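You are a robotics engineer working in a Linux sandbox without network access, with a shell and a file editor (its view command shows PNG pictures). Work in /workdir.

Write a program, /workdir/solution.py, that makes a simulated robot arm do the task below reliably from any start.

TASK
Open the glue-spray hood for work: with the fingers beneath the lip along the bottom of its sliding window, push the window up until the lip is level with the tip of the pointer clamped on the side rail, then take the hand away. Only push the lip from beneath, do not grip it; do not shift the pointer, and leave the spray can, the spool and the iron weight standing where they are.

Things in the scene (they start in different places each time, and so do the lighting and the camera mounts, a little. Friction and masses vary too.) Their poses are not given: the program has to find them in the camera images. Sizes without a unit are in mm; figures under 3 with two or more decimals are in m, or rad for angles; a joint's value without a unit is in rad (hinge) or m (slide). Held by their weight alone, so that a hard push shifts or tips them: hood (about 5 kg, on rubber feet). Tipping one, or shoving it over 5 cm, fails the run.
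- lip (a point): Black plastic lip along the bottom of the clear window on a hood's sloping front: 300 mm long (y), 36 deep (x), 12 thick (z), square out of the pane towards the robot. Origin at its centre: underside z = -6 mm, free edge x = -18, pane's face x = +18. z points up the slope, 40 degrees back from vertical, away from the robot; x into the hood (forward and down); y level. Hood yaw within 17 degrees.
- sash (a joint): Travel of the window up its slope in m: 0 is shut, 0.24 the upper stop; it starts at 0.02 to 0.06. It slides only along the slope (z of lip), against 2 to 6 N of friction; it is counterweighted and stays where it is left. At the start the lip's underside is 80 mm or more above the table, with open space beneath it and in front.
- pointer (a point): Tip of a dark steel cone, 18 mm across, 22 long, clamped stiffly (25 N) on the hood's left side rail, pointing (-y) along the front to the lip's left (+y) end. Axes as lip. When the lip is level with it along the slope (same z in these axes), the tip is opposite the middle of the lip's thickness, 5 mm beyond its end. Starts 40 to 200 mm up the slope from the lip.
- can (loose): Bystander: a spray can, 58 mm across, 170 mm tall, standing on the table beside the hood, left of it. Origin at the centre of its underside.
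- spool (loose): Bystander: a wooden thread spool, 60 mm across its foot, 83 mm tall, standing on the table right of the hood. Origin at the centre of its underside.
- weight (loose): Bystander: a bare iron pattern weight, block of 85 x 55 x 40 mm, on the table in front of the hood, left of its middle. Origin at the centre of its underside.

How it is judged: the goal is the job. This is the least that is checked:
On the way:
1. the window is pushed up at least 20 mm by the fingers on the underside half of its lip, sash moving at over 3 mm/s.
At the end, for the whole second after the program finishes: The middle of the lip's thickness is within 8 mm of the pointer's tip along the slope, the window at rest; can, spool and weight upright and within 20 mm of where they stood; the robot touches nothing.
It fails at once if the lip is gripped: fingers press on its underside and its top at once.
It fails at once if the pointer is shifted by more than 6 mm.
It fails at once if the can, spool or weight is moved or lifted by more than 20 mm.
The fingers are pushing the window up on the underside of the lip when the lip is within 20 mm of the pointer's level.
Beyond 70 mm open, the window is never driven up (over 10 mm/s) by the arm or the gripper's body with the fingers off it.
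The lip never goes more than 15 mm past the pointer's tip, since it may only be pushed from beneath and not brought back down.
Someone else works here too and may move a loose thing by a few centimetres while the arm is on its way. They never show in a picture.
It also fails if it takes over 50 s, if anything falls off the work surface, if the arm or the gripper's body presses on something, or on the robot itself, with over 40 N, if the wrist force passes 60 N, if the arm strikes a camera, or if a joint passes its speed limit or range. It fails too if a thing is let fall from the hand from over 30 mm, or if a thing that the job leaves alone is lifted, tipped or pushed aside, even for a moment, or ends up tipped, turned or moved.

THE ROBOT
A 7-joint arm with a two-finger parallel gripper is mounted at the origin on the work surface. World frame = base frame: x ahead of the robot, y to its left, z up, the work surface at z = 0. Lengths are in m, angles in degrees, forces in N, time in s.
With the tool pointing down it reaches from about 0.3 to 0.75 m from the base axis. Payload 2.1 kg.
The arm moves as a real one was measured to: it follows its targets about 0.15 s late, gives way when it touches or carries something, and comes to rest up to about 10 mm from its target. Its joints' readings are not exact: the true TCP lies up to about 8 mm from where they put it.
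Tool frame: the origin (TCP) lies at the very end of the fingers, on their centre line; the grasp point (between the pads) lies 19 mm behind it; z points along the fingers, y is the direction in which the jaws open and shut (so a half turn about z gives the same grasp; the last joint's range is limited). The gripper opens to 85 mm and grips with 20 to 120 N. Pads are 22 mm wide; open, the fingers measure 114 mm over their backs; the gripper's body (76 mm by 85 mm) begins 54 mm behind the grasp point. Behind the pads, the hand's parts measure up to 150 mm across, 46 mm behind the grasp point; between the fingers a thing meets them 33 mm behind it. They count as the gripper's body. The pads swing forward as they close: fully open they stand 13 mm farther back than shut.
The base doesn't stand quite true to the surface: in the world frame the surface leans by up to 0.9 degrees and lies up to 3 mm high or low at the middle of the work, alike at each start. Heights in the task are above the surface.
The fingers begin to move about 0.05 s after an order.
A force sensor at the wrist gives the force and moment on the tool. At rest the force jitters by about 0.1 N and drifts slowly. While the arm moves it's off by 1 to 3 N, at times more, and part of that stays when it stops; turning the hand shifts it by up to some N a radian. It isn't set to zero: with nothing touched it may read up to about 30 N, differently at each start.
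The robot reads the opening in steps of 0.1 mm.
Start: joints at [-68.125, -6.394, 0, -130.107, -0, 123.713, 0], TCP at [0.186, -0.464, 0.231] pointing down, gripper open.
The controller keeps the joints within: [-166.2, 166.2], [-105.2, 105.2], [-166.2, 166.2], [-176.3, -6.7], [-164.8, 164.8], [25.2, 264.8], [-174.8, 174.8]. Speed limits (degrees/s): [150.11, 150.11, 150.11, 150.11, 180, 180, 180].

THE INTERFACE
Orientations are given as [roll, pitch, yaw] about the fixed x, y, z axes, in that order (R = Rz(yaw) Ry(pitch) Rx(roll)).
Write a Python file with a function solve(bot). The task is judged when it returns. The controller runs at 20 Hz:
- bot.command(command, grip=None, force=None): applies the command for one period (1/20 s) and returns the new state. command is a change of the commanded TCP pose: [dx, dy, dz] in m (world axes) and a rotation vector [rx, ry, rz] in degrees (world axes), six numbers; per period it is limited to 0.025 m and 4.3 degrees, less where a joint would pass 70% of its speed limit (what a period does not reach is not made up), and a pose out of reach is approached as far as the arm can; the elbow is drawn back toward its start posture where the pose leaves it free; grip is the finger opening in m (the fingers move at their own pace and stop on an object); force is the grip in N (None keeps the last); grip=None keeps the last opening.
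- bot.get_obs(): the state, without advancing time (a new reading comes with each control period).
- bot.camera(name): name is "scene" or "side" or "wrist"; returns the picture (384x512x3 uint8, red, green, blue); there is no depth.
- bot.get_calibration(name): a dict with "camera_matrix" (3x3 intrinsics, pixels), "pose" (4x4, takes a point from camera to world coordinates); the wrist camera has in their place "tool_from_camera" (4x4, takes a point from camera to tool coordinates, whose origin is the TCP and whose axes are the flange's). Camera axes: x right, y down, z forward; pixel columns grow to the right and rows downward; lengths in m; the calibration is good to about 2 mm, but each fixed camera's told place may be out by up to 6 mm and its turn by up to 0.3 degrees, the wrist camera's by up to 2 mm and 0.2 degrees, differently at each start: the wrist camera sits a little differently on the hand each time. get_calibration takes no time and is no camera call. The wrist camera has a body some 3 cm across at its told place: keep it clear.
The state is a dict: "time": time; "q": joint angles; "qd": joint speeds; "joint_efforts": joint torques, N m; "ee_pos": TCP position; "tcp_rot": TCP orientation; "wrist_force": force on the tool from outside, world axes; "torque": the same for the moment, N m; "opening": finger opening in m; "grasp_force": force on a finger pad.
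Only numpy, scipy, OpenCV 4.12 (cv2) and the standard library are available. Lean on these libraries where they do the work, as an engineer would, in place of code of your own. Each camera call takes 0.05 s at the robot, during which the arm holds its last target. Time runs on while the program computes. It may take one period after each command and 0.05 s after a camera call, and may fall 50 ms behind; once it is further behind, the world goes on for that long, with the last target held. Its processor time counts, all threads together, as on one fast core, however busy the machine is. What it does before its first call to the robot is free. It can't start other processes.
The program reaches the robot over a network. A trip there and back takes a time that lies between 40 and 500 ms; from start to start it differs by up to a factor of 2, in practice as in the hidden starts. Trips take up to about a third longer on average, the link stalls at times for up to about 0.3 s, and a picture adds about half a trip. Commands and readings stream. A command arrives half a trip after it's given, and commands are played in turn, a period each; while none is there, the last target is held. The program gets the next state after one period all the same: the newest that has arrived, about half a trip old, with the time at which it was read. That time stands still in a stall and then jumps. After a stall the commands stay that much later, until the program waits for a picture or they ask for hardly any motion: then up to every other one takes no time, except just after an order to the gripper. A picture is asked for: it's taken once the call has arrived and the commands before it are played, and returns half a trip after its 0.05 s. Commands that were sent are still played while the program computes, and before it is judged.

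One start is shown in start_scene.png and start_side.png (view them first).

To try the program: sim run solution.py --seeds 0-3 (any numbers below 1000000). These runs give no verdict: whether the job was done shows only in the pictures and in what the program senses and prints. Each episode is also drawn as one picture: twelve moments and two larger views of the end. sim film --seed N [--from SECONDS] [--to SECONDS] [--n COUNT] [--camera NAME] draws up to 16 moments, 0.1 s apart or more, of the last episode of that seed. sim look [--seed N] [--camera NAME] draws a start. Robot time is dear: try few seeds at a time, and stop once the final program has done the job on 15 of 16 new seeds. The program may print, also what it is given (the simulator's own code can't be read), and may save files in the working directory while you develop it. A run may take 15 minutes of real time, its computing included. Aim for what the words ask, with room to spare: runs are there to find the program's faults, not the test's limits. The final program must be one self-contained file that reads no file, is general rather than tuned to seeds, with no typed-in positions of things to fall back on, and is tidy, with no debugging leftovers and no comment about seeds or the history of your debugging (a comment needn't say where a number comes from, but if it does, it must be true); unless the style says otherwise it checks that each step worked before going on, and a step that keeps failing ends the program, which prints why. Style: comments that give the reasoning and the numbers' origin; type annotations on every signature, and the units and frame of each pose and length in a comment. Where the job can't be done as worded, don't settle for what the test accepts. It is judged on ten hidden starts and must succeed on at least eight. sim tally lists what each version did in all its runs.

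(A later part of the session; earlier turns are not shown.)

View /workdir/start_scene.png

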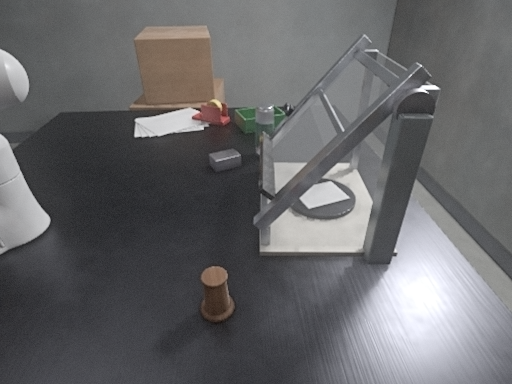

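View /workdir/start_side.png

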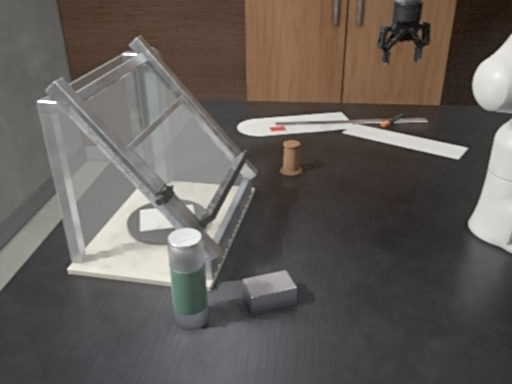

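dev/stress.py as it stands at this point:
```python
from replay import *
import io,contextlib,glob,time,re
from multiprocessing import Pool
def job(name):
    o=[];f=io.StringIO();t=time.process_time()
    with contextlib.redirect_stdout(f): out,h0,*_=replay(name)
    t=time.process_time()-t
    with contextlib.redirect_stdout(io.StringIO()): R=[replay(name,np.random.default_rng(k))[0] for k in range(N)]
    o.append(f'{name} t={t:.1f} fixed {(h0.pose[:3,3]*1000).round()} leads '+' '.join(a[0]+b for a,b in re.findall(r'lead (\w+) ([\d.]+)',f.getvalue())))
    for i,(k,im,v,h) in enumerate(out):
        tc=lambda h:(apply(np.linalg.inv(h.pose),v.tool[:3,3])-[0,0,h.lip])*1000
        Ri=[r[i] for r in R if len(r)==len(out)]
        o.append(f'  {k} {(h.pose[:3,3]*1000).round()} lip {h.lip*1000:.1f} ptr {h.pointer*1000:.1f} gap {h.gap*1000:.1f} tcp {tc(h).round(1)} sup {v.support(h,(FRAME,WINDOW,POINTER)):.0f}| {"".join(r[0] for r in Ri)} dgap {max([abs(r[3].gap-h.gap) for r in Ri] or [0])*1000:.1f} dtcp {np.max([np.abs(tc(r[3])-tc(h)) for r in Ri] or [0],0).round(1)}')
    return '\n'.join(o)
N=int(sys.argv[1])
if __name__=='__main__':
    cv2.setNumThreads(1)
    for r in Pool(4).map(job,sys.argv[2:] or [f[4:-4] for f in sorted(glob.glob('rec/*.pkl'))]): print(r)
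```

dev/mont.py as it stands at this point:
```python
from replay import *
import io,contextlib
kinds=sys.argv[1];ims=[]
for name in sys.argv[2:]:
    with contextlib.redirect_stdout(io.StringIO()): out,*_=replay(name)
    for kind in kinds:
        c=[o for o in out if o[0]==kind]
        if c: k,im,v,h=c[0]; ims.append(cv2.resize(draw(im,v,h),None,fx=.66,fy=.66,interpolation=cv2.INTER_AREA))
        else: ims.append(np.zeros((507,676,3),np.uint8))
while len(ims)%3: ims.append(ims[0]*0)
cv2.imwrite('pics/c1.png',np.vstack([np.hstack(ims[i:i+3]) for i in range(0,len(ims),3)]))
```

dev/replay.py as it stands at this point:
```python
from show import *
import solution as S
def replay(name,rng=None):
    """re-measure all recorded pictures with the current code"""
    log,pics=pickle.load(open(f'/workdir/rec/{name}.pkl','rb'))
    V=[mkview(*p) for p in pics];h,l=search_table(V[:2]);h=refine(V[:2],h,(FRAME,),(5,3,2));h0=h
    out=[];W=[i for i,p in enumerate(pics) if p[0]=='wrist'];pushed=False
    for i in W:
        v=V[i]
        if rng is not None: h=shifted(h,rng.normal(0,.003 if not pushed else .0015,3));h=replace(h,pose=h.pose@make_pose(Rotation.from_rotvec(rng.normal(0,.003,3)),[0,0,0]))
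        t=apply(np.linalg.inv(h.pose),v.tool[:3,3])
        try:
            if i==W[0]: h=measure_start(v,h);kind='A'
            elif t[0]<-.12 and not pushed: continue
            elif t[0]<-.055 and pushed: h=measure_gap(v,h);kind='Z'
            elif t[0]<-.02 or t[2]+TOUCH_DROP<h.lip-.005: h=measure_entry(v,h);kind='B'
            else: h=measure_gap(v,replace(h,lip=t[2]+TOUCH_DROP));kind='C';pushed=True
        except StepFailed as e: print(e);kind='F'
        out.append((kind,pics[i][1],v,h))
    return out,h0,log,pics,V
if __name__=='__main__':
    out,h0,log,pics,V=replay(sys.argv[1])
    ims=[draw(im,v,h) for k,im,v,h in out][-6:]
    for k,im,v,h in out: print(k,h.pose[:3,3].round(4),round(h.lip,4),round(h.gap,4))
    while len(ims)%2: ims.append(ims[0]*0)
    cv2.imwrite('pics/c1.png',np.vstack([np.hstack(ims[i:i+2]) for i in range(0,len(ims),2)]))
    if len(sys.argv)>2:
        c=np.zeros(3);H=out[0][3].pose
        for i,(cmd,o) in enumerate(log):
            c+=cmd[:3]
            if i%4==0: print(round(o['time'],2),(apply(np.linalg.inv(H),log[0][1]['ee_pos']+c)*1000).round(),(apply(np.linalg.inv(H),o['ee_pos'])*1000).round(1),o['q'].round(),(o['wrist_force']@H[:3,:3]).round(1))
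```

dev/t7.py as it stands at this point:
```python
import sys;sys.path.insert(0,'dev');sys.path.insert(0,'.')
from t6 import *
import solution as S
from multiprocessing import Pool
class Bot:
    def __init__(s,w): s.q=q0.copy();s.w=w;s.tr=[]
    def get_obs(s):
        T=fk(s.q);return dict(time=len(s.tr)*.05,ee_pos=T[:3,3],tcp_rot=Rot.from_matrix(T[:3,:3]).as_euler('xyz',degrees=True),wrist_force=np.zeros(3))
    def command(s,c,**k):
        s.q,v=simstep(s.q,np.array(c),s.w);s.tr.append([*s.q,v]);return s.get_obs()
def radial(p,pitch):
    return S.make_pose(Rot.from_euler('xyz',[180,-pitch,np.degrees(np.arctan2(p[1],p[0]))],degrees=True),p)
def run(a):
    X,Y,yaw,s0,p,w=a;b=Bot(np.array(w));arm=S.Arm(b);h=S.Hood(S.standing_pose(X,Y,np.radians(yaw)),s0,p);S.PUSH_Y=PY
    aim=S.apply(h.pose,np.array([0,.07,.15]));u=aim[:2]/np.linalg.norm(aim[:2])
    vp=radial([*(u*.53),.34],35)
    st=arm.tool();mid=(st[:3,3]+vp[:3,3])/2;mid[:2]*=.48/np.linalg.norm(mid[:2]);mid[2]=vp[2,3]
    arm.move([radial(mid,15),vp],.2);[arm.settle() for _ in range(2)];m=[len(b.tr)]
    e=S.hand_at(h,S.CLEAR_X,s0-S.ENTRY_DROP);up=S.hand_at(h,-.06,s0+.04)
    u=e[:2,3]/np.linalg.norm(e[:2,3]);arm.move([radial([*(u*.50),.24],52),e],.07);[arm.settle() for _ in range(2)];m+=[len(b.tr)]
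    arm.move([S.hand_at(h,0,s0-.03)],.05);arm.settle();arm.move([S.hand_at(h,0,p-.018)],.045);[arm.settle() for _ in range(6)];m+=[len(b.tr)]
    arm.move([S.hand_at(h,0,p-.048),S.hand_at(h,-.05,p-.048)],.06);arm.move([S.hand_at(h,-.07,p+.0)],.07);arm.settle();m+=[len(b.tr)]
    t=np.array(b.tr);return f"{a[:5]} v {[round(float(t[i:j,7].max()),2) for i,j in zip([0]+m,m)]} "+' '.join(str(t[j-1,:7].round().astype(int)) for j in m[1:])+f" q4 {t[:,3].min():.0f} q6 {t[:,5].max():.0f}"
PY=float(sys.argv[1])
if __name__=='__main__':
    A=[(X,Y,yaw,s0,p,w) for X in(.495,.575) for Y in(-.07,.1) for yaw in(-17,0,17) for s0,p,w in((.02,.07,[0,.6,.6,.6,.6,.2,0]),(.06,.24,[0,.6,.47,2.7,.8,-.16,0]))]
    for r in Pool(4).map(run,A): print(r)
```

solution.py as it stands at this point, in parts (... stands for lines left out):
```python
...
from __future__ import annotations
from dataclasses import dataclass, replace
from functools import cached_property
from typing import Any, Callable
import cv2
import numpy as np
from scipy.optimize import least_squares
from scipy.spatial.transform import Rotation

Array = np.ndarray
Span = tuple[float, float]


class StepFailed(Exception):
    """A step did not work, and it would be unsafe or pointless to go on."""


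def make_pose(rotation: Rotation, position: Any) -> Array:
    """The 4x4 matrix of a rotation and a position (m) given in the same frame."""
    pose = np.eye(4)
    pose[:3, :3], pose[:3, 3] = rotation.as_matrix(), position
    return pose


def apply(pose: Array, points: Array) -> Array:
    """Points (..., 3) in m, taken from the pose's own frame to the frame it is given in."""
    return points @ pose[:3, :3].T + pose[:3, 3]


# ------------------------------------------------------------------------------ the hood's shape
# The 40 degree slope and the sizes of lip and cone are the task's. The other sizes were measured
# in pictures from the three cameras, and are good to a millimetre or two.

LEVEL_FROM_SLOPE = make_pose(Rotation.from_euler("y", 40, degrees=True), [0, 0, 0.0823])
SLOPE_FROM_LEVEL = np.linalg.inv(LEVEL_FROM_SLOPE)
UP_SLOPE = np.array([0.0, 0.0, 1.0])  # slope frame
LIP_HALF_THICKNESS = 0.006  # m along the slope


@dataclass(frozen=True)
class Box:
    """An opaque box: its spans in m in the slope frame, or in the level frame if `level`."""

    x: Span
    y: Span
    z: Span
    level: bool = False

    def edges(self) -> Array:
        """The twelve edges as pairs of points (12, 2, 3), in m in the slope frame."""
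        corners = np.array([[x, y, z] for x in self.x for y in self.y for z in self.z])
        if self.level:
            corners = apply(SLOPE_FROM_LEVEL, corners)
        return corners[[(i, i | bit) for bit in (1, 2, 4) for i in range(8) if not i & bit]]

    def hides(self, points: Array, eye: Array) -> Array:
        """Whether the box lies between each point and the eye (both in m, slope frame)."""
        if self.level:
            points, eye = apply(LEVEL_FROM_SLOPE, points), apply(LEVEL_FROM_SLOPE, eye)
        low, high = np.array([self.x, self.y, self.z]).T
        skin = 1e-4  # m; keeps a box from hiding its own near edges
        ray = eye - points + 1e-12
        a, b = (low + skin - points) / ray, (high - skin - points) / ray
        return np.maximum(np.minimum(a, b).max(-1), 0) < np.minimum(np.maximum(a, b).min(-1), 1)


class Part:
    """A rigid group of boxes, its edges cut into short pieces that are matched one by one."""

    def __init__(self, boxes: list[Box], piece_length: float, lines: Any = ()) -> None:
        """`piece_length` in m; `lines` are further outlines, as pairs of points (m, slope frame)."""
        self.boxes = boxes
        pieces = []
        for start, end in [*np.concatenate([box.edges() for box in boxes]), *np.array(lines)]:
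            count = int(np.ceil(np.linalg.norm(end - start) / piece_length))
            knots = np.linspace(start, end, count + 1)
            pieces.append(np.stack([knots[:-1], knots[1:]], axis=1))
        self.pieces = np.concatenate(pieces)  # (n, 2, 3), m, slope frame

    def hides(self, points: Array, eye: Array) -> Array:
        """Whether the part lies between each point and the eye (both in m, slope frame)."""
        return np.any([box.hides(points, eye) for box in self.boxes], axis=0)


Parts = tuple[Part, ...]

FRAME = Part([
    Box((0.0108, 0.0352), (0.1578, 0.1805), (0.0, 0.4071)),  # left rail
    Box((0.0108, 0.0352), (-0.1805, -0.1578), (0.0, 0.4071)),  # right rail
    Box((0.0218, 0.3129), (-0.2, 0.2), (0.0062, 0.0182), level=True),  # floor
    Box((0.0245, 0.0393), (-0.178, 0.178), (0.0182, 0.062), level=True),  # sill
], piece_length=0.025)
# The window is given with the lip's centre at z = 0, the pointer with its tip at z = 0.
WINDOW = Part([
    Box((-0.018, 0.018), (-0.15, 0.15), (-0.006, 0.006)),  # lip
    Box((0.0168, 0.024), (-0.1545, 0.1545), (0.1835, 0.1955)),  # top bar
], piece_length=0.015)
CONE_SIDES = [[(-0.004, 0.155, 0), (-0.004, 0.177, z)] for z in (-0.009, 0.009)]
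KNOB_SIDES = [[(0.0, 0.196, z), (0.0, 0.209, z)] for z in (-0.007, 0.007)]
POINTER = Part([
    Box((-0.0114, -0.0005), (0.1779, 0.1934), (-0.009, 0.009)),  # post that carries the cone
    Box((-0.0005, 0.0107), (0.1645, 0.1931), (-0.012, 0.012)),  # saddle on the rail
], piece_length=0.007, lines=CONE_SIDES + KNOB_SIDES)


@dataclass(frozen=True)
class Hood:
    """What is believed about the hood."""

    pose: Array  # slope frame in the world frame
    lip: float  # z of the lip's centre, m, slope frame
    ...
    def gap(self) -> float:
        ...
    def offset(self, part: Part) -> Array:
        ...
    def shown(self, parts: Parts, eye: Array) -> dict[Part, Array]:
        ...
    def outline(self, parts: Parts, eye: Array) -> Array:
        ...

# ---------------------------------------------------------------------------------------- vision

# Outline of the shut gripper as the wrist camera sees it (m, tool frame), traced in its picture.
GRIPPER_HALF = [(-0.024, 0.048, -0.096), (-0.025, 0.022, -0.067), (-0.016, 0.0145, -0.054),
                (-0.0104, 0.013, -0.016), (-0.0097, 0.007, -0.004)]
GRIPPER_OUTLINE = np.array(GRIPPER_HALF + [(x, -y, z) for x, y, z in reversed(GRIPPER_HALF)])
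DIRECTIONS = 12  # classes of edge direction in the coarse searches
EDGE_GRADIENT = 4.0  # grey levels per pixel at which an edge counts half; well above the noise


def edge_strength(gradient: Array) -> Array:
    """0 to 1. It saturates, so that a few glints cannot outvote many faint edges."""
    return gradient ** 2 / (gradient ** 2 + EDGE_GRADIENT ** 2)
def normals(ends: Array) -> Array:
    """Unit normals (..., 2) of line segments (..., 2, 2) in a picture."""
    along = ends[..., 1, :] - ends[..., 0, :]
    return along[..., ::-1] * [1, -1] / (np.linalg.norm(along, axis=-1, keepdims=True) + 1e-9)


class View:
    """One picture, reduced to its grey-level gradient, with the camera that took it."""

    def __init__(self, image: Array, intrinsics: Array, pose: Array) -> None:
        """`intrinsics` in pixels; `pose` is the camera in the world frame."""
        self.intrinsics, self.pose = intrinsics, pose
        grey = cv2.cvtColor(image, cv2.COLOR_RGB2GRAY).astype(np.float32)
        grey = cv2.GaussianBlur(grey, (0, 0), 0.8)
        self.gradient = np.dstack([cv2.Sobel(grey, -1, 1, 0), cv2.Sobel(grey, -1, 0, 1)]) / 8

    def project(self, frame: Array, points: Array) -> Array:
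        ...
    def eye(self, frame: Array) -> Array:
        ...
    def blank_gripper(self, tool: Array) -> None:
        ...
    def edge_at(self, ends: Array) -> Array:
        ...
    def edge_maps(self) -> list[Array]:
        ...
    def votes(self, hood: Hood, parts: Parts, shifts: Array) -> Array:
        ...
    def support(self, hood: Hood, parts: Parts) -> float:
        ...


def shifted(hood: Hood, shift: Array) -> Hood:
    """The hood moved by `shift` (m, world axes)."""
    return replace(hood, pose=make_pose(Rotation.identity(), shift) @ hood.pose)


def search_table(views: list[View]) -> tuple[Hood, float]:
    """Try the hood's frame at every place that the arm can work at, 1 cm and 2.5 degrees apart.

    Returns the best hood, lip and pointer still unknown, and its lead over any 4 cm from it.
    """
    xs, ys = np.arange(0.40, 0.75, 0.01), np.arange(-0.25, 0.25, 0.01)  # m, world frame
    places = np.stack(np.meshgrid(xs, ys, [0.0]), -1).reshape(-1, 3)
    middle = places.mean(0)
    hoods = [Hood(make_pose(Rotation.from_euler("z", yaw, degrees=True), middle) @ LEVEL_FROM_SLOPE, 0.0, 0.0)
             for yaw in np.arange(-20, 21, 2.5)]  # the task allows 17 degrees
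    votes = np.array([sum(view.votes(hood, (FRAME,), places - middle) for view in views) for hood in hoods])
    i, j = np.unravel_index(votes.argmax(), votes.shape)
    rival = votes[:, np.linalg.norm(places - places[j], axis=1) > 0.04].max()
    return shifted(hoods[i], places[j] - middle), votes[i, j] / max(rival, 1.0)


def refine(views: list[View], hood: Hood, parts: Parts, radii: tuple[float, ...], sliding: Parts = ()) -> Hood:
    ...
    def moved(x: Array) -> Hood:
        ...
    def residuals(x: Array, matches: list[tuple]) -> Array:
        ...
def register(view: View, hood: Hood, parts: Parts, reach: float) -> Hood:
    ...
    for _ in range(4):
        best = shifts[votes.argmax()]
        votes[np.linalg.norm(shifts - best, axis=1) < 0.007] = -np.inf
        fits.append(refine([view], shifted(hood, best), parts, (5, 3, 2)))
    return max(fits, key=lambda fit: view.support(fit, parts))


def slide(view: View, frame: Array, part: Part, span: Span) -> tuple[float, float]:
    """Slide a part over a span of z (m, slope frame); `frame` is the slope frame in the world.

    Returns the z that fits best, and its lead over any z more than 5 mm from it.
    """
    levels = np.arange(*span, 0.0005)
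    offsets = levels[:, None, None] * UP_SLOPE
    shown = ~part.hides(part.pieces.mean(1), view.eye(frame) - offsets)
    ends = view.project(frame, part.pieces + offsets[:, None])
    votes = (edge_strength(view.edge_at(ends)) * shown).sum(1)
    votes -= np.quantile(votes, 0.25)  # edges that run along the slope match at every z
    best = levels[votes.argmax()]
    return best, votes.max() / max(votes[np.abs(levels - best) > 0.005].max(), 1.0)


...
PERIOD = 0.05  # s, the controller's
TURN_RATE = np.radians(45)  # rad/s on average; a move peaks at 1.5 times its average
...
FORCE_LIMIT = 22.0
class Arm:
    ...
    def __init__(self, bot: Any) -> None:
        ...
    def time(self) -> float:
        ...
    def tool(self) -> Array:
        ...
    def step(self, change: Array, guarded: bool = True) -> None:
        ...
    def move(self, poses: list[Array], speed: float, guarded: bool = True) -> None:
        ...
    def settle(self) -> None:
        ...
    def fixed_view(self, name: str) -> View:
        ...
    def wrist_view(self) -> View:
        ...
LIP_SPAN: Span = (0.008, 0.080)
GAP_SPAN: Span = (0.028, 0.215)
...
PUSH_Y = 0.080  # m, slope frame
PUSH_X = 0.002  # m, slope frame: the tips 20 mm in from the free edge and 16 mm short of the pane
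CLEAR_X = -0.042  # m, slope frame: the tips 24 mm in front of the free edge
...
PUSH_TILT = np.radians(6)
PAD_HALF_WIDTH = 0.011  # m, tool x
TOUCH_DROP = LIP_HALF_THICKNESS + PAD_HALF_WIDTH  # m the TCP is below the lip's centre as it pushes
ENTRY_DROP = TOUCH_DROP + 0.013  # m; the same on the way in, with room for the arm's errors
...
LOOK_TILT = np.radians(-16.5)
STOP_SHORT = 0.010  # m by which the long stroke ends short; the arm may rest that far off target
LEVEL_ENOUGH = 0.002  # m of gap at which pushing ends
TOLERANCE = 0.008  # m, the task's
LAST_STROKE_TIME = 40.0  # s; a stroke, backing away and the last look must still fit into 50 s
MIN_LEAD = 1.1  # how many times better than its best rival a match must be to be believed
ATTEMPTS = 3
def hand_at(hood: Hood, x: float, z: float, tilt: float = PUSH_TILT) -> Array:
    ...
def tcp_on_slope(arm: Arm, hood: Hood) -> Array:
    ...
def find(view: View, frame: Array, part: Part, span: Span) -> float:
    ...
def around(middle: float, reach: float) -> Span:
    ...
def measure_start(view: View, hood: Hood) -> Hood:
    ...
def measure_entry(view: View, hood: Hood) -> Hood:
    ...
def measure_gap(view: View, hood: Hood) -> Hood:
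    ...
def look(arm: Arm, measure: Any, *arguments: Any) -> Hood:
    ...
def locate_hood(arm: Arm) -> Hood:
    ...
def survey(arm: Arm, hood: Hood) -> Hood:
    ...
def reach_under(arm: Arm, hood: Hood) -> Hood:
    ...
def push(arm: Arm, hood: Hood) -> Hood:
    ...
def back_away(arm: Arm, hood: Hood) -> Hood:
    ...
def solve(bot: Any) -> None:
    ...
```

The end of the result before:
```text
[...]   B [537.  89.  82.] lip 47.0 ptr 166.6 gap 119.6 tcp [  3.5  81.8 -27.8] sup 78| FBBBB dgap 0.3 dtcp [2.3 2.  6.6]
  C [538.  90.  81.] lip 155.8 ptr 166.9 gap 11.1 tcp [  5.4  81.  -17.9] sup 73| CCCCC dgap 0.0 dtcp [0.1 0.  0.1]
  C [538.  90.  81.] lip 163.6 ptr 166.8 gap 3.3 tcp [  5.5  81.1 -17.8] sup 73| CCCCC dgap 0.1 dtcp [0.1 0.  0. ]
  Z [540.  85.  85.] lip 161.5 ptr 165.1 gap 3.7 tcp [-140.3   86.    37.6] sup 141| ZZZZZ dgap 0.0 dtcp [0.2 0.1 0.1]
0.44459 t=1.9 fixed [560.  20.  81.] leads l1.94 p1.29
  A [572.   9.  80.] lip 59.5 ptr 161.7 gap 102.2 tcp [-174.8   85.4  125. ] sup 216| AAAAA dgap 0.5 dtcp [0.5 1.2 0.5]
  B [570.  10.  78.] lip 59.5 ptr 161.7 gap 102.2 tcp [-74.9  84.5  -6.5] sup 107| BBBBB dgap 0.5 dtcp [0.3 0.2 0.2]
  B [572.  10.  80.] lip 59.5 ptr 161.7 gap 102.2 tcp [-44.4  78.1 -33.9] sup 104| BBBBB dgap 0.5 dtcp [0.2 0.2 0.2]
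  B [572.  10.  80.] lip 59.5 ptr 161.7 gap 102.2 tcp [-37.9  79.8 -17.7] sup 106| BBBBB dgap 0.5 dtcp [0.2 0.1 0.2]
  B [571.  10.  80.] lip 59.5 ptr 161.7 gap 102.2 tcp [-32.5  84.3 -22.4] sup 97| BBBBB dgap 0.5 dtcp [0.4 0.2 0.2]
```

```bash
cd /workdir; cat > dev/t8.py <<'E'
from replay import *
import glob,io,contextlib
def curve(view,frame,part,levels):
    offsets = levels[:, None, None] * UP_SLOPE
    shown = ~part.hides(part.pieces.mean(1), view.eye(frame) - offsets)
    ends = view.project(frame, part.pieces + offsets[:, None])
    v=(edge_strength(view.edge_at(ends)) * shown).sum(1);return v-np.quantile(v,.25)
rows=[]
for f in sorted(glob.glob('rec/*.pkl')):
    with contextlib.redirect_stdout(io.StringIO()): out,h0,log,pics,V=replay(f[4:-4])
    k,im,v,h=out[0];L=np.arange(.05,.28,.0005);P=np.full((300,700,3),255,np.uint8)
    for vv,fr,c in((v,h.pose,(0,0,0)),(V[1],h0.pose,(0,0,255)),(V[0],h0.pose,(255,0,0))):
        y=curve(vv,fr,POINTER,L);cv2.polylines(P,[np.int32(np.c_[(L-.05)*3000,270-y*9])],False,c)
    cv2.line(P,(int((h.pointer-.05)*3000),0),(int((h.pointer-.05)*3000),20),(0,160,0),2)
    u=v.project(h.pose,np.array([0,.18,h.pointer])).astype(int)
    c=cv2.resize(im[u[1]-50:u[1]+50,u[0]-50:u[0]+50,::-1],(300,300),interpolation=cv2.INTER_CUBIC)
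    k,im,v,h=out[-1]
    rows.append(np.hstack([P,c,cv2.resize(draw(im,v,h),(400,300),interpolation=cv2.INTER_AREA)]))
cv2.imwrite('pics/c1.png',np.vstack(rows))
E
python3 dev/t8.py
```

View /workdir/pics/c1.png

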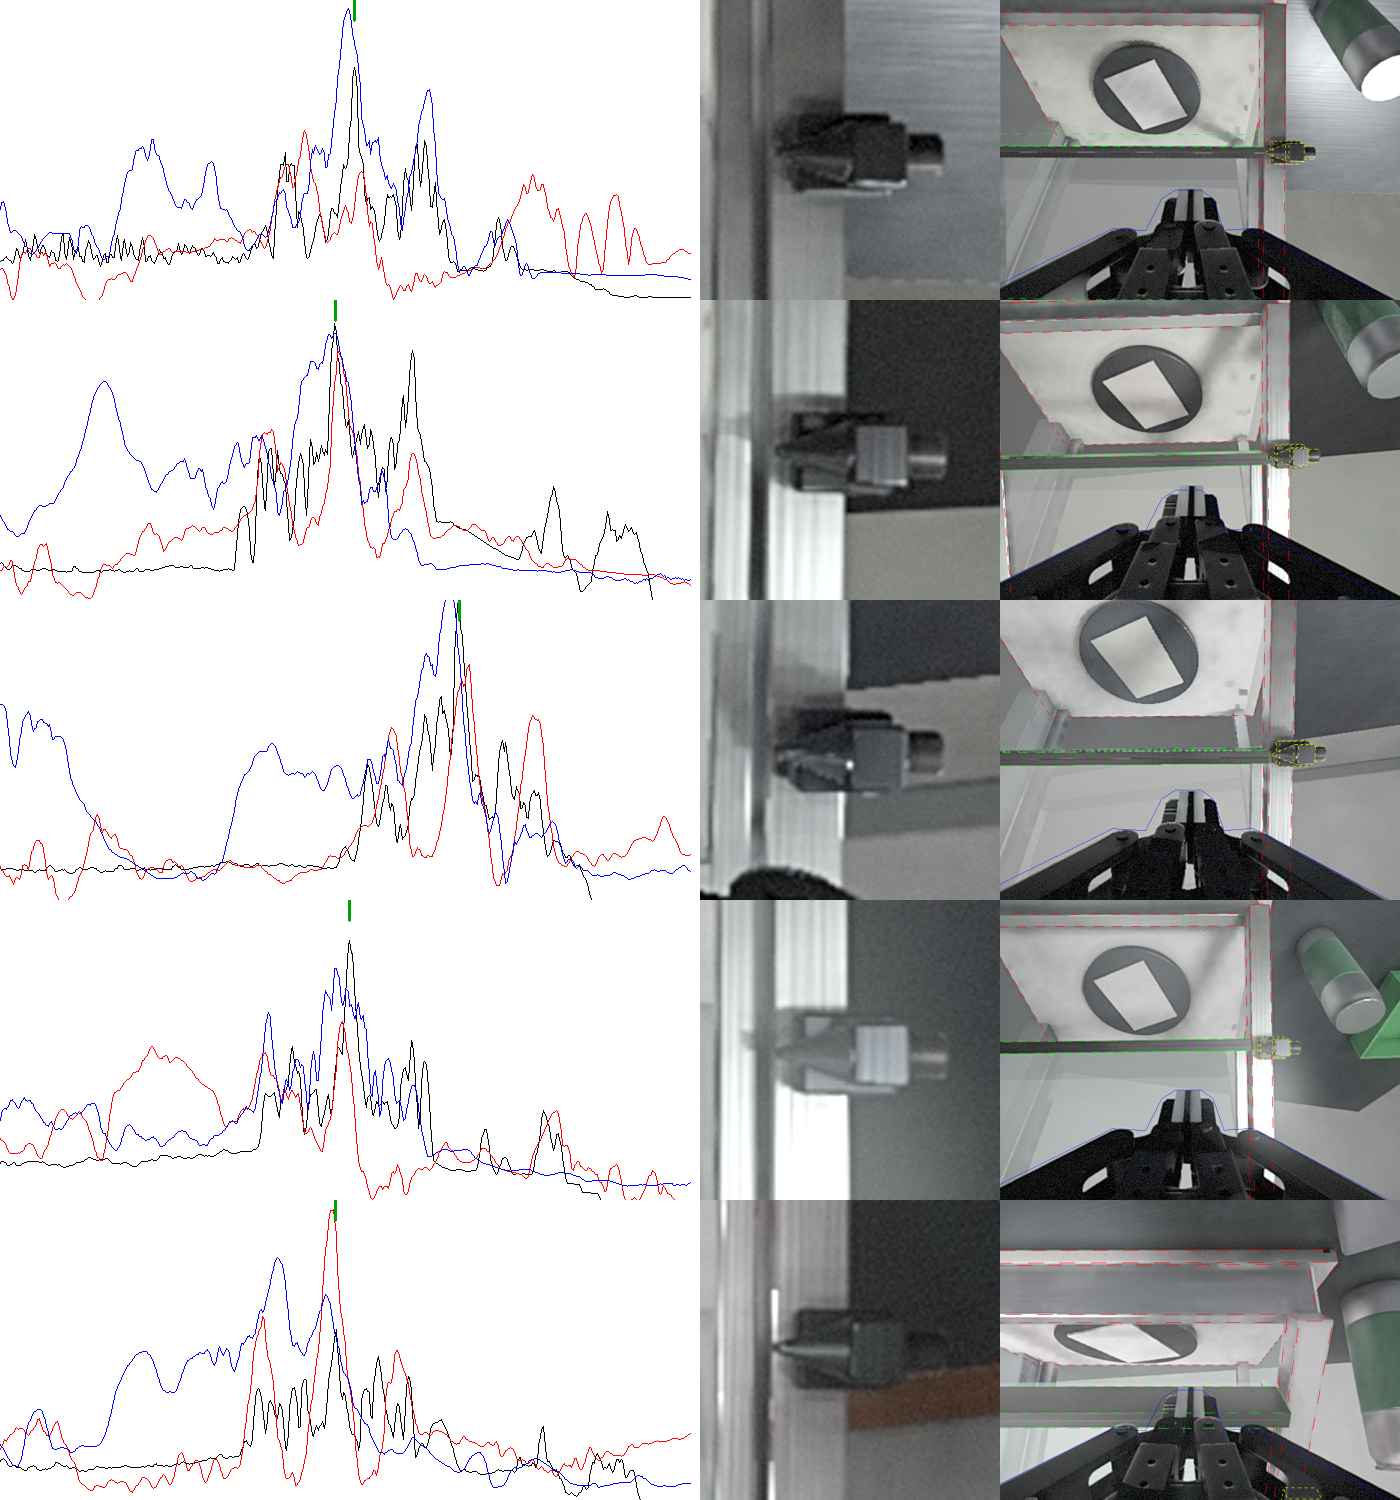

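```bash
cd /workdir; python3 - <<'E'
s=open('solution.py').read()
s=s.replace('''        grey = cv2.cvtColor(image, cv2.COLOR_RGB2GRAY).astype(np.float32)
        grey = cv2.GaussianBlur(grey, (0, 0), 0.8)
        self.gradient = np.dstack([cv2.Sobel(grey, -1, 1, 0), cv2.Sobel(grey, -1, 0, 1)]) / 8
''','''        self.grey = cv2.GaussianBlur(np.float32(cv2.cvtColor(image, cv2.COLOR_RGB2GRAY)), (0, 0), 0.8)
        self.gradient = np.dstack([cv2.Sobel(self.grey, -1, 1, 0), cv2.Sobel(self.grey, -1, 0, 1)]) / 8
''').replace("One picture, reduced to its grey-level gradient, with the camera that took it.","One picture, as grey levels and their gradient, with the camera that took it.")
s=s.replace('''class StepFailed(Exception):
    """A step did not work, and it would be unsafe or pointless to go on."""
''','''class StepFailed(Exception):
    """A step did not work, and it would be unsafe or pointless to go on."""


class Unclear(StepFailed):
    """A picture does not show what was sought in it."""
''')
s=s.replace("DIRECTIONS = 12","MIN_LEAD = 1.2  # how many times better than its best rival a match must be to be believed\nDIRECTIONS = 12",1)
s=s.replace('''def search_table(views: list[View]) -> tuple[Hood, float]:
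    """Try the hood's frame at every place that the arm can work at, 1 cm and 2.5 degrees apart.

    Returns the best hood, lip and pointer still unknown, and its lead over any 4 cm from it.
    """''','''def search_table(views: list[View]) -> Hood:
    """Try the hood's frame all over the table before the robot, 1 cm and 2.5 degrees apart.

    Lip and pointer are not looked for: they are left at z = 0.
    """''')
s=s.replace('''    return shifted(hoods[i], places[j] - middle), votes[i, j] / max(rival, 1.0)
''','''    if votes[i, j] < MIN_LEAD * max(rival, 10.0):
        raise Unclear("the fixed cameras do not show the hood clearly")
    return shifted(hoods[i], places[j] - middle)
''')
a=s.index("def slide(")
s=s[:a]+'''def slide(view: View, frame: Array, part: Part, span: Span) -> float:
    """The z within a span (m, slope frame) at which the window or the pointer fits the edges best.

    `frame` is the slope frame in the world frame.
    """
    levels = np.arange(*span, 0.0005)
    offsets = levels[:, None, None] * UP_SLOPE
    shown = ~part.hides(part.pieces.mean(1), view.eye(frame) - offsets)
    ends = view.project(frame, part.pieces + offsets[:, None])
    votes = (edge_strength(view.edge_at(ends)) * shown).sum(1)
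    votes -= np.quantile(votes, 0.25)  # edges that run along the slope match at every z
    best = levels[votes.argmax()]
    rival = votes[np.abs(levels - best) > 0.005].max()
    print('   lead', 'lip' if part is WINDOW else 'ptr', round(votes.max() / max(rival, 2.0), 2), round(best - np.mean(span), 4))
    if votes.max() < MIN_LEAD * max(rival, 2.0):
        raise Unclear(f"the {'lip' if part is WINDOW else 'pointer'} does not show clearly")
    return best


def dark_patch_on_rail(view: View, frame: Array, span: Span) -> float:
    """The z within a span (m, slope frame) at which the left rail is darkest against both sides.

    That is the pointer's saddle, roughly: dark steel, 24 mm long, on bright metal. Edges alone
    would also match a saddle's length higher or lower. `frame` is the slope frame in the world.
    """
    levels = np.arange(*span, 0.001)

    def brightness(low: float, high: float) -> Array:
        """Of the rail's face between two distances (m up the slope) from each level."""
        patch = np.stack(np.meshgrid([0.008], np.linspace(0.166, 0.176, 5), np.linspace(low, high, 9)), -1)
        pixels = view.project(frame, patch.reshape(-1, 3) + levels[:, None, None] * UP_SLOPE)
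        return cv2.remap(view.grey, np.float32(pixels), None, cv2.INTER_LINEAR).mean(1) + 1

    contrast = np.minimum(brightness(-0.026, -0.016), brightness(0.016, 0.026)) / brightness(-0.012, 0.012)
    best = levels[contrast.argmax()]
    print('   lead dark', round(contrast.max(), 2), round(contrast[np.abs(levels - best) > 0.015].max(), 2))
    if contrast.max() < MIN_LEAD:
        raise Unclear("the pointer does not show on the rail")
    return best


def around(middle: float, reach: float) -> Span:
    """The span that reaches `reach` to either side of `middle` (all in m)."""
    return middle - reach, middle + reach


def measure_start(view: View, hood: Hood) -> Hood:
    """Hood, lip and pointer from a wrist picture of the whole front."""
    # The fixed cameras may be off by 6 mm and 0.3 degrees, the TCP by 8 mm, the wrist camera by 2.
    hood = register(view, hood, (FRAME,), 0.020)
    # The lip starts at 20 to 60 mm and the pointer 40 to 200 mm above it; the spans leave room.
    lip = slide(view, hood.pose, WINDOW, (0.008, 0.075))
    roughly = dark_patch_on_rail(view, hood.pose, (lip + 0.030, lip + 0.210))
    pointer = slide(view, hood.pose, POINTER, around(roughly, 0.010))
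    return refine([view], Hood(hood.pose, lip, pointer), WHOLE_HOOD, (2, 1.5), sliding=(WINDOW, POINTER))


def measure_entry(view: View, hood: Hood) -> Hood:
    """The hood's pose from a wrist picture at the lip, which has not moved since it was measured.

    The pose found takes in the joint readings' error at this posture, as the next move needs.
    """
    hood = register(view, hood, WHOLE_HOOD, 0.014)
    if abs(slide(view, hood.pose, WINDOW, around(hood.lip, 0.008)) - hood.lip) > 0.004:
        raise Unclear("the lip is not where it was")
    return hood


def measure_gap(view: View, hood: Hood) -> Hood:
    """Lip against pointer, from a wrist picture that holds both; `hood` is what is expected."""
    hood = register(view, hood, (FRAME, POINTER), 0.010)
    # Less than the lip's thickness either way, so that one of its edges is not taken for another.
    lip = slide(view, hood.pose, WINDOW, around(hood.lip, 0.009))
    pointer = slide(view, hood.pose, POINTER, around(hood.pointer, 0.009))
    return refine([view], Hood(hood.pose, lip, pointer), WHOLE_HOOD, (2, 1.5), sliding=(WINDOW, POINTER))


# ------------------------------------------------------------------------------------------- arm

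PERIOD = 0.05  # s, the controller's
TURN_RATE = np.radians(30)  # rad/s on average; a move peaks at 1.5 times its average
# N. The window takes up to 6 and the sensor is off by a few in motion: much more is a collision.
FORCE_LIMIT = 20.0


class Arm:
    """Smooth moves of the tool, watched by the force sensor, and the pictures."""

    def __init__(self, bot: Any) -> None:
        self.bot = bot
        self.zero_force()

    def zero_force(self) -> None:
        """Take the present reading (N, world axes) as that of a hand that touches nothing."""
        self.free_force = self.bot.get_obs()["wrist_force"]

    def time(self) -> float:
        """Seconds since the start, as of the newest reading."""
        return self.bot.get_obs()["time"]

    def tool(self) -> Array:
        """The tool's pose in the world frame, as the joints read."""
        state = self.bot.get_obs()
        return make_pose(Rotation.from_euler("xyz", state["tcp_rot"], degrees=True), state["ee_pos"])

    def step(self, change: Array, guarded: bool) -> None:
        """One period with the fingers shut; `change` is in m and degrees, world axes."""
        state = self.bot.command(change, grip=0.0, force=20.0)
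        force = np.linalg.norm(state["wrist_force"] - self.free_force)
        if guarded and force > FORCE_LIMIT:
            raise StepFailed(f"the hand met {force:.0f} N, more than the window should take")

    def move(self, poses: list[Array], speed: float, guarded: bool = True) -> None:
        """Go through tool poses (world frame) in straight lines and come to rest.

        `speed` is the average, in m/s. The path is laid from where the tool is, so the distance
        by which the arm rests off its target is carried along and does not add to the move.
        """
        poses = [self.tool(), *poses]
        legs = np.array([[*(b[:3, 3] - a[:3, 3]), *Rotation.from_matrix(b[:3, :3] @ a[:3, :3].T).as_rotvec()]
                         for a, b in zip(poses, poses[1:])])
        durations = np.maximum(np.linalg.norm(legs[:, :3], axis=1) / speed,
                               np.linalg.norm(legs[:, 3:], axis=1) / TURN_RATE) + 1e-6
        legs[:, 3:] = np.degrees(legs[:, 3:])
        phase = np.linspace(0, 1, max(int(durations.sum() / PERIOD), 6) + 1)
        elapsed = (3 * phase ** 2 - 2 * phase ** 3) * durations.sum()
        done = np.clip((elapsed[:, None] - (np.cumsum(durations) - durations)) / durations, 0, 1)
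        for change in np.diff(done, axis=0) @ legs:
            self.step(change, guarded)
        self.settle(guarded)

    def settle(self, guarded: bool) -> None:
        """Hold until the TCP has kept within 0.5 mm for 0.2 s, but for 2 s at most.

        Readings come up to a 0.5 s trip late, so the first 0.5 s prove nothing. They stand still
        in a stall of the link, so they are compared by their own times.
        """
        history = []
        for count in range(round(2.0 / PERIOD)):
            self.step(np.zeros(6), guarded)
            now, place = self.time(), self.tool()[:3, 3]
            history.append((now, place))
            before = [then_place for then, then_place in history if then <= now - 0.2]
            if count * PERIOD >= 0.5 and before and np.linalg.norm(place - before[-1]) < 0.0005:
                return

    def fixed_view(self, name: str) -> View:
        """A picture from one of the fixed cameras."""
        calibration = self.bot.get_calibration(name)
        return View(self.bot.camera(name), calibration["camera_matrix"], calibration["pose"])

    def wrist_view(self) -> View:
        """A wrist picture; the arm must be at rest."""
        image, calibration = self.bot.camera("wrist"), self.bot.get_calibration("wrist")
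        tool = self.tool()
        view = View(image, calibration["camera_matrix"], tool @ calibration["tool_from_camera"])
        view.blank_gripper(tool)
        return view


# --------------------------------------------------------------------------------------- the job

# The fingers push 80 mm left of the lip's middle: from there the wrist camera sees the pointer
# too, while the hand (at most 75 mm to either side, and farther back) stays clear of it.
PUSH_Y = 0.080  # m, slope frame
PUSH_X = 0.0  # m, slope frame: the fingertips halfway between the lip's free edge and the pane
CLEAR_X = -0.042  # m, slope frame: the fingertips 24 mm in front of the free edge
# Tipped up a little, the pads' ends bear on the underside rather than the fingers on the free edge.
PUSH_TILT = np.radians(6)
TOUCH_DROP = 0.017  # m from the lip's centre down the slope to the pushing TCP: half lip, half pad
ENTRY_DROP = TOUCH_DROP + 0.017  # m, the same on the way in, with room for the arm's errors
# m down the slope before backing out. The arm gives way under the push, and the first 10 to 15 mm
# only take that load off.
RELEASE = 0.032

STOP_SHORT = 0.010  # m by which the long stroke ends short; the arm may rest that far off target
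LEVEL = 0.002  # m of gap at which pushing ends
TOLERANCE = 0.008  # m of gap that the task allows
ATTEMPTS = 3
MAX_STROKES = 5
# s. What is left of the 50 must hold one more stroke, or one more visit to the lip, and the way out.
LAST_STROKE_TIME = 41.0
LAST_VISIT_TIME = 32.0


def hand_at(hood: Hood, x: float, z: float) -> Array:
    """Tool pose (world frame) with the TCP at x, PUSH_Y, z (m, slope frame).

    The fingers point into the hood, side by side along the lip, with the camera beneath them.
    """
    square = Rotation.from_matrix([[0, 0, 1], [0, -1, 0], [1, 0, 0]])
    return hood.pose @ make_pose(Rotation.from_euler("y", -PUSH_TILT) * square, [x, PUSH_Y, z])


def hand_outward(bearing: float, radius: float, height: float, pitch: float) -> Array:
    """Tool pose (world frame) in the arm's own upright plane, where it needs no twist of the wrist.

    The TCP is at `bearing` (rad) and `radius` (m) about the base axis and at `height` (m). The
    fingers are raised outward by `pitch` (degrees) from straight down.
    """
    turn = Rotation.from_euler("xyz", [np.pi, -np.radians(pitch), bearing])
    return make_pose(turn, [radius * np.cos(bearing), radius * np.sin(bearing), height])


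def bearing_of(point: Array) -> float:
    """The angle (rad) about the base axis of a point (m, world frame)."""
    return float(np.arctan2(point[1], point[0]))


def tcp_on_slope(arm: Arm, hood: Hood) -> Array:
    """The TCP in m in the slope frame."""
    return apply(np.linalg.inv(hood.pose), arm.tool()[:3, 3])


def persist(measure: Callable[[], Hood]) -> Hood:
    """Repeat a measurement, with new pictures, while it is unclear; the last failure is raised."""
    for _ in range(ATTEMPTS - 1):
        try:
            return measure()
        except Unclear as failure:
            print(f"Looking again: {failure}.")
    return measure()


def look(arm: Arm, measure: Callable[[View, Hood], Hood], hood: Hood) -> Hood:
    """Measure the hood anew with the wrist camera, from where the arm is."""
    return persist(lambda: measure(arm.wrist_view(), hood))


def locate_hood(arm: Arm) -> Hood:
    """The hood's pose from the fixed cameras; lip and pointer are not known yet."""
    views = [arm.fixed_view("scene"), arm.fixed_view("side")]
    return refine(views, search_table(views), (FRAME,), (5, 3, 2))


def survey(arm: Arm, hood: Hood) -> Hood:
    """Go in front of the hood and find lip and pointer."""
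    # The camera looks 16.5 degrees above the fingers, so at a pitch of 33.5 it faces the slope.
    # It is then 0.36 m from `aim`, and the front shows from the floor to the pointer's top place.
    aim = apply(hood.pose, np.array([0.0, 0.03, 0.177]))  # m, world frame
    bearing, height = bearing_of(aim), aim[2] + 0.15
    viewpoint = hand_outward(bearing, np.hypot(*aim[:2]) - 0.135, height, 33.5)
    # Rise while swinging round the base, well above the spool and short of the hood.
    halfway = hand_outward((bearing_of(arm.tool()[:3, 3]) + bearing) / 2, 0.48, height, 15)
    arm.move([halfway, viewpoint], 0.2)
    return look(arm, measure_start, hood)


def come_down(arm: Arm, hood: Hood) -> None:
    """Bring the fingers down in front of the lip.

    As the hand is raised, the sixth joint passes through straight. With the upper arm upright at
    that moment the arm is singular and its elbow swings wide, so the hand is raised near the base,
    where the upper arm leans back, and is turned square to the hood only afterwards.
    """
    entry = hand_at(hood, CLEAR_X, hood.lip - ENTRY_DROP)
    raised = hand_outward(bearing_of(entry[:3, 3]), 0.51, 0.24, 52)
    arm.move([raised, hand_at(hood, CLEAR_X - 0.01, hood.lip + 0.02), entry], 0.09)


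def line_up(arm: Arm, hood: Hood) -> Hood:
    """See that the fingers face the space beneath the lip, and correct them if they do not."""
    for _ in range(ATTEMPTS):
        hood = look(arm, measure_entry, hood)
        level = hood.lip - ENTRY_DROP
        print('   entry', (tcp_on_slope(arm, hood) - [CLEAR_X, PUSH_Y, level]).round(4), arm.time())
        if abs(tcp_on_slope(arm, hood)[2] - level) < 0.008:  # the way in takes up that much
            return hood
        arm.move([hand_at(hood, CLEAR_X, level)], 0.03)
    raise StepFailed("the fingers cannot be lined up with the space beneath the lip")


def reach_under(arm: Arm, hood: Hood) -> None:
    """Put the fingertips beneath the lip, without touching it."""
    arm.zero_force()
    for _ in range(ATTEMPTS):
        arm.move([hand_at(hood, PUSH_X, hood.lip - ENTRY_DROP)], 0.04)
        x, _, z = tcp_on_slope(arm, hood)
        print('   under', (tcp_on_slope(arm, hood) - [PUSH_X, PUSH_Y, hood.lip - ENTRY_DROP]).round(4))
        if abs(x - PUSH_X) < 0.007 and z < hood.lip - TOUCH_DROP:
            return
    raise StepFailed("the fingers do not get beneath the lip")


def push(arm: Arm, hood: Hood) -> Hood:
    """Push the window up in ever shorter strokes until the lip is level with the pointer."""
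    arm.move([hand_at(hood, PUSH_X, hood.pointer - STOP_SHORT - TOUCH_DROP)], 0.04)
    for _ in range(MAX_STROKES):
        hood = replace(hood, lip=max(hood.lip, tcp_on_slope(arm, hood)[2] + TOUCH_DROP))
        try:
            hood = look(arm, measure_gap, hood)
        except Unclear as failure:
            # The joint readings are good to a few mm over a stroke, and the result is inspected.
            print(f"Going by the arm's travel: {failure}.")
        print('   gap', round(hood.gap, 4), (tcp_on_slope(arm, hood) - [0, 0, hood.lip]).round(4), arm.time())
        if hood.gap < LEVEL or arm.time() > LAST_STROKE_TIME:
            return hood
        # If the fingers have yet to meet the lip, that way counts too, less 3 mm for its doubt.
        slack = max(hood.lip - tcp_on_slope(arm, hood)[2] - TOUCH_DROP - 0.003, 0.0)
        goal = arm.tool()
        goal[:3, 3] += hood.pose[:3, 2] * (hood.gap + slack)
        arm.move([goal], 0.015)
    raise StepFailed(f"the window has not come level in {MAX_STROKES} short strokes")


def back_away(arm: Arm, hood: Hood) -> None:
    """Drop off the lip and back out, to where the camera sees lip and pointer past the hand."""
    x, _, z = tcp_on_slope(arm, hood)
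    way = [(x, z - RELEASE), (CLEAR_X, z - RELEASE), (-0.075, z + TOUCH_DROP)]  # m, slope frame
    # Not guarded: after a push that was too hard, this is the move that ends the force.
    arm.move([hand_at(hood, *point) for point in way], 0.06, guarded=False)


def open_window(arm: Arm) -> float:
    """The whole job. Returns the gap (m up the slope) left between lip and pointer."""
    hood = survey(arm, persist(lambda: locate_hood(arm)))
    print('survey', hood.pose[:3, 3].round(3), round(hood.lip, 4), round(hood.pointer, 4), arm.time())
    come_down(arm, hood)
    while True:
        hood = line_up(arm, hood)
        try:
            reach_under(arm, hood)
            hood = push(arm, hood)
        finally:
            back_away(arm, hood)
        hood = look(arm, measure_gap, hood)
        if hood.gap < TOLERANCE / 2 or arm.time() > LAST_VISIT_TIME:
            break
        arm.move([hand_at(hood, CLEAR_X, hood.lip - ENTRY_DROP)], 0.06)
    if abs(hood.gap) > TOLERANCE:
        raise StepFailed(f"the lip ended {-1000 * hood.gap:+.0f} mm from the pointer's level")
    return hood.gap


def solve(bot: Any) -> None:
    """Do the job, and say how it ended."""
    try:
        gap = open_window(Arm(bot))
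    except StepFailed as failure:
        print(f"Stopped: {failure}.")
    else:
        print(f"Done: the lip is {-1000 * gap:+.1f} mm from the pointer's level, and the hand is away.")
'''
s=s.replace("lines=CONE_SIDES + KNOB_SIDES)\n","lines=CONE_SIDES + KNOB_SIDES)\nWHOLE_HOOD = (FRAME, WINDOW, POINTER)\n")
s=s.replace("LIP_HALF_THICKNESS = 0.006  # m along the slope\n","")
open('solution.py','w').write(s)
s=open('dev/replay.py').read()
s=s.replace("h,l=search_table","h=search_table").replace("lip=t[2]+TOUCH_DROP","lip=max(h.lip,t[2]+TOUCH_DROP)")
open('dev/replay.py','w').write(s)
s=open('dev/t7.py').read()
a=s.index("    aim=");b=s.index("    t=np.array(b.tr)")
s=s[:a]+'''    S.look=lambda arm,m,h:h;S.print=lambda *a:0;m=[]
    S.survey(arm,h);m+=[len(b.tr)];S.come_down(arm,h);m+=[len(b.tr)]
    S.reach_under(arm,h);h=S.push(arm,h);m+=[len(b.tr)];S.back_away(arm,h);m+=[len(b.tr)]
'''+s[b:]
s=s.replace('q6 {t[:,5].max():.0f}"','q6 {t[:,5].max():.0f} T {len(t)*.05:.0f}"')
open('dev/t7.py','w').write(s)
E
OMP_NUM_THREADS=1 python3 dev/t7.py .08; OMP_NUM_THREADS=1 python3 dev/stress.py 3 | grep -v '  B'
```

```text
0.40915 t=1.7 fixed [499. -59.  79.] leads l1.74 d2.33 p6.81 l8.41 l6.56 l5.55 p1.37 l7.38 p3.91 l1.57 p5.4
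  A [509. -53.  80.] lip 38.8 ptr 168.0 gap 129.2 tcp [-173.3   73.   146.6] sup 198| AAA dgap 0.4 dtcp [0.5 1.  0.5]
  C [509. -47.  80.] lip 147.6 ptr 167.2 gap 19.6 tcp [  3.3  80.4 -17.7] sup 63| CCC dgap 0.2 dtcp [0.7 0.5 0.5]
  C [509. -47.  81.] lip 167.1 ptr 166.5 gap -0.6 tcp [  3.4  80.7 -17.7] sup 79| CCC dgap 0.0 dtcp [0.3 0.1 0.2]
  Z [509. -53.  82.] lip 166.3 ptr 165.9 gap -0.4 tcp [-134.4   78.3   29.8] sup 136| ZZZ dgap 0.1 dtcp [0.6 0.4 0.3]
0.41205 t=2.5 fixed [552.  63.  77.] leads l1.75 d3.19 p3.8 l7.47 l4.01 l4.3 l6.17 p3.19 l6.04 p9.93 l6.2 p5.62 l13.04 p4.91
  A [561.  68.  80.] lip 36.6 ptr 161.7 gap 125.1 tcp [-169.9   70.4  148.1] sup 229| AAA dgap 0.1 dtcp [0.2 0.2 0.1]
  C [556.  70.  75.] lip 151.9 ptr 161.4 gap 9.5 tcp [ 12.3  84.5 -15.9] sup 66| CCC dgap 0.0 dtcp [0. 0. 0.]
  C [556.  70.  75.] lip 160.2 ptr 161.5 gap 1.3 tcp [ 12.6  84.7 -15.6] sup 73| CCC dgap 0.0 dtcp [0. 0. 0.]
  C [556.  70.  75.] lip 162.1 ptr 161.4 gap -0.8 tcp [ 12.7  84.8 -15.5] sup 74| CCC dgap 0.1 dtcp [0.1 0.  0.1]
  Z [560.  70.  80.] lip 161.4 ptr 161.1 gap -0.3 tcp [-133.3   76.6   13.3] sup 168| ZZZ dgap 0.0 dtcp [0.  0.  0.1]
0.42517 t=2.7 fixed [520. -28.  78.] leads l1.88 d2.44 p2.73 l3.55 l9.53 l5.99 l7.05 p0.0 l5.79 p2.59 l2.37 p11.91 l7.61 p2.98
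  A [525. -33.  81.] lip 58.6 ptr 203.0 gap 144.4 tcp [-169.7   79.5  124.8] sup 229| AAA dgap 0.1 dtcp [0.1 0.3 0.1]
  F [520. -30.  75.] lip 58.6 ptr 203.0 gap 144.4 tcp [  8.   81.4 -21.5] sup 80| FFB dgap 0.1 dtcp [4.8 7.3 4.5]
  C [520. -31.  78.] lip 193.1 ptr 202.5 gap 9.4 tcp [ 16.2  85.8 -18.5] sup 66| CCC dgap 0.0 dtcp [0.1 0.1 0.1]
  C [520. -30.  78.] lip 203.5 ptr 202.3 gap -1.2 tcp [ 16.2  85.7 -18.5] sup 76| CCC dgap 0.1 dtcp [0.1 0.  0.1]
  Z [521. -33.  82.] lip 205.2 ptr 204.2 gap -1.0 tcp [-104.1   80.5   17.6] sup 110| ZZZ dgap 0.1 dtcp [0.2 0.1 0.1]
0.42907 t=1.6 fixed [530.  88.  81.] leads l1.93 d1.84 p4.61 l7.73 l6.65 l7.24 p3.74 l7.54 p7.64 l8.78 p13.95
  A [541.  86.  82.] lip 47.0 ptr 166.6 gap 119.6 tcp [-170.5   82.9  139.4] sup 225| AAA dgap 0.3 dtcp [0.4 0.6 0.2]
  C [538.  90.  81.] lip 155.8 ptr 166.9 gap 11.1 tcp [  5.4  81.  -17.9] sup 73| CCC dgap 0.0 dtcp [0. 0. 0.]
  C [538.  90.  81.] lip 163.6 ptr 166.8 gap 3.3 tcp [  5.5  81.1 -17.8] sup 73| CCC dgap 0.1 dtcp [0. 0. 0.]
  Z [540.  85.  85.] lip 161.4 ptr 165.1 gap 3.7 tcp [-140.4   85.9   37.5] sup 141| ZZZ dgap 0.0 dtcp [0.1 0.1 0.1]
0.44459 t=1.8 fixed [560.  20.  81.] leads l2.01 d1.89 p2.25 l5.14 l9.79 l9.86 l5.67
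  A [572.   9.  80.] lip 59.5 ptr 161.7 gap 102.2 tcp [-174.8   85.4  125. ] sup 216| AAA dgap 96.8 dtcp [0.9 1.7 0.5]
multiprocessing.pool.RemoteTraceback: 
"""
Traceback (most recent call last):
  File "/workdir/dev/t7.py", line 14, in run
    X,Y,yaw,s0,p,w=a;b=Bot(np.array(w));arm=S.Arm(b);h=S.Hood(S.standing_pose(X,Y,np.radians(yaw)),s0,p);S.PUSH_Y=PY
                                                              ^^^^^^^^^^^^^^^
AttributeError: module 'solution' has no attribute 'standing_pose'
"""

The above exception was the direct cause of the following exception:

Traceback (most recent call last):
  File "/workdir/dev/t7.py", line 22, in <module>
    for r in Pool(4).map(run,A): print(r)
             ~~~~~~~~~~~^^^^^^^
AttributeError: module 'solution' has no attribute 'standing_pose'
```

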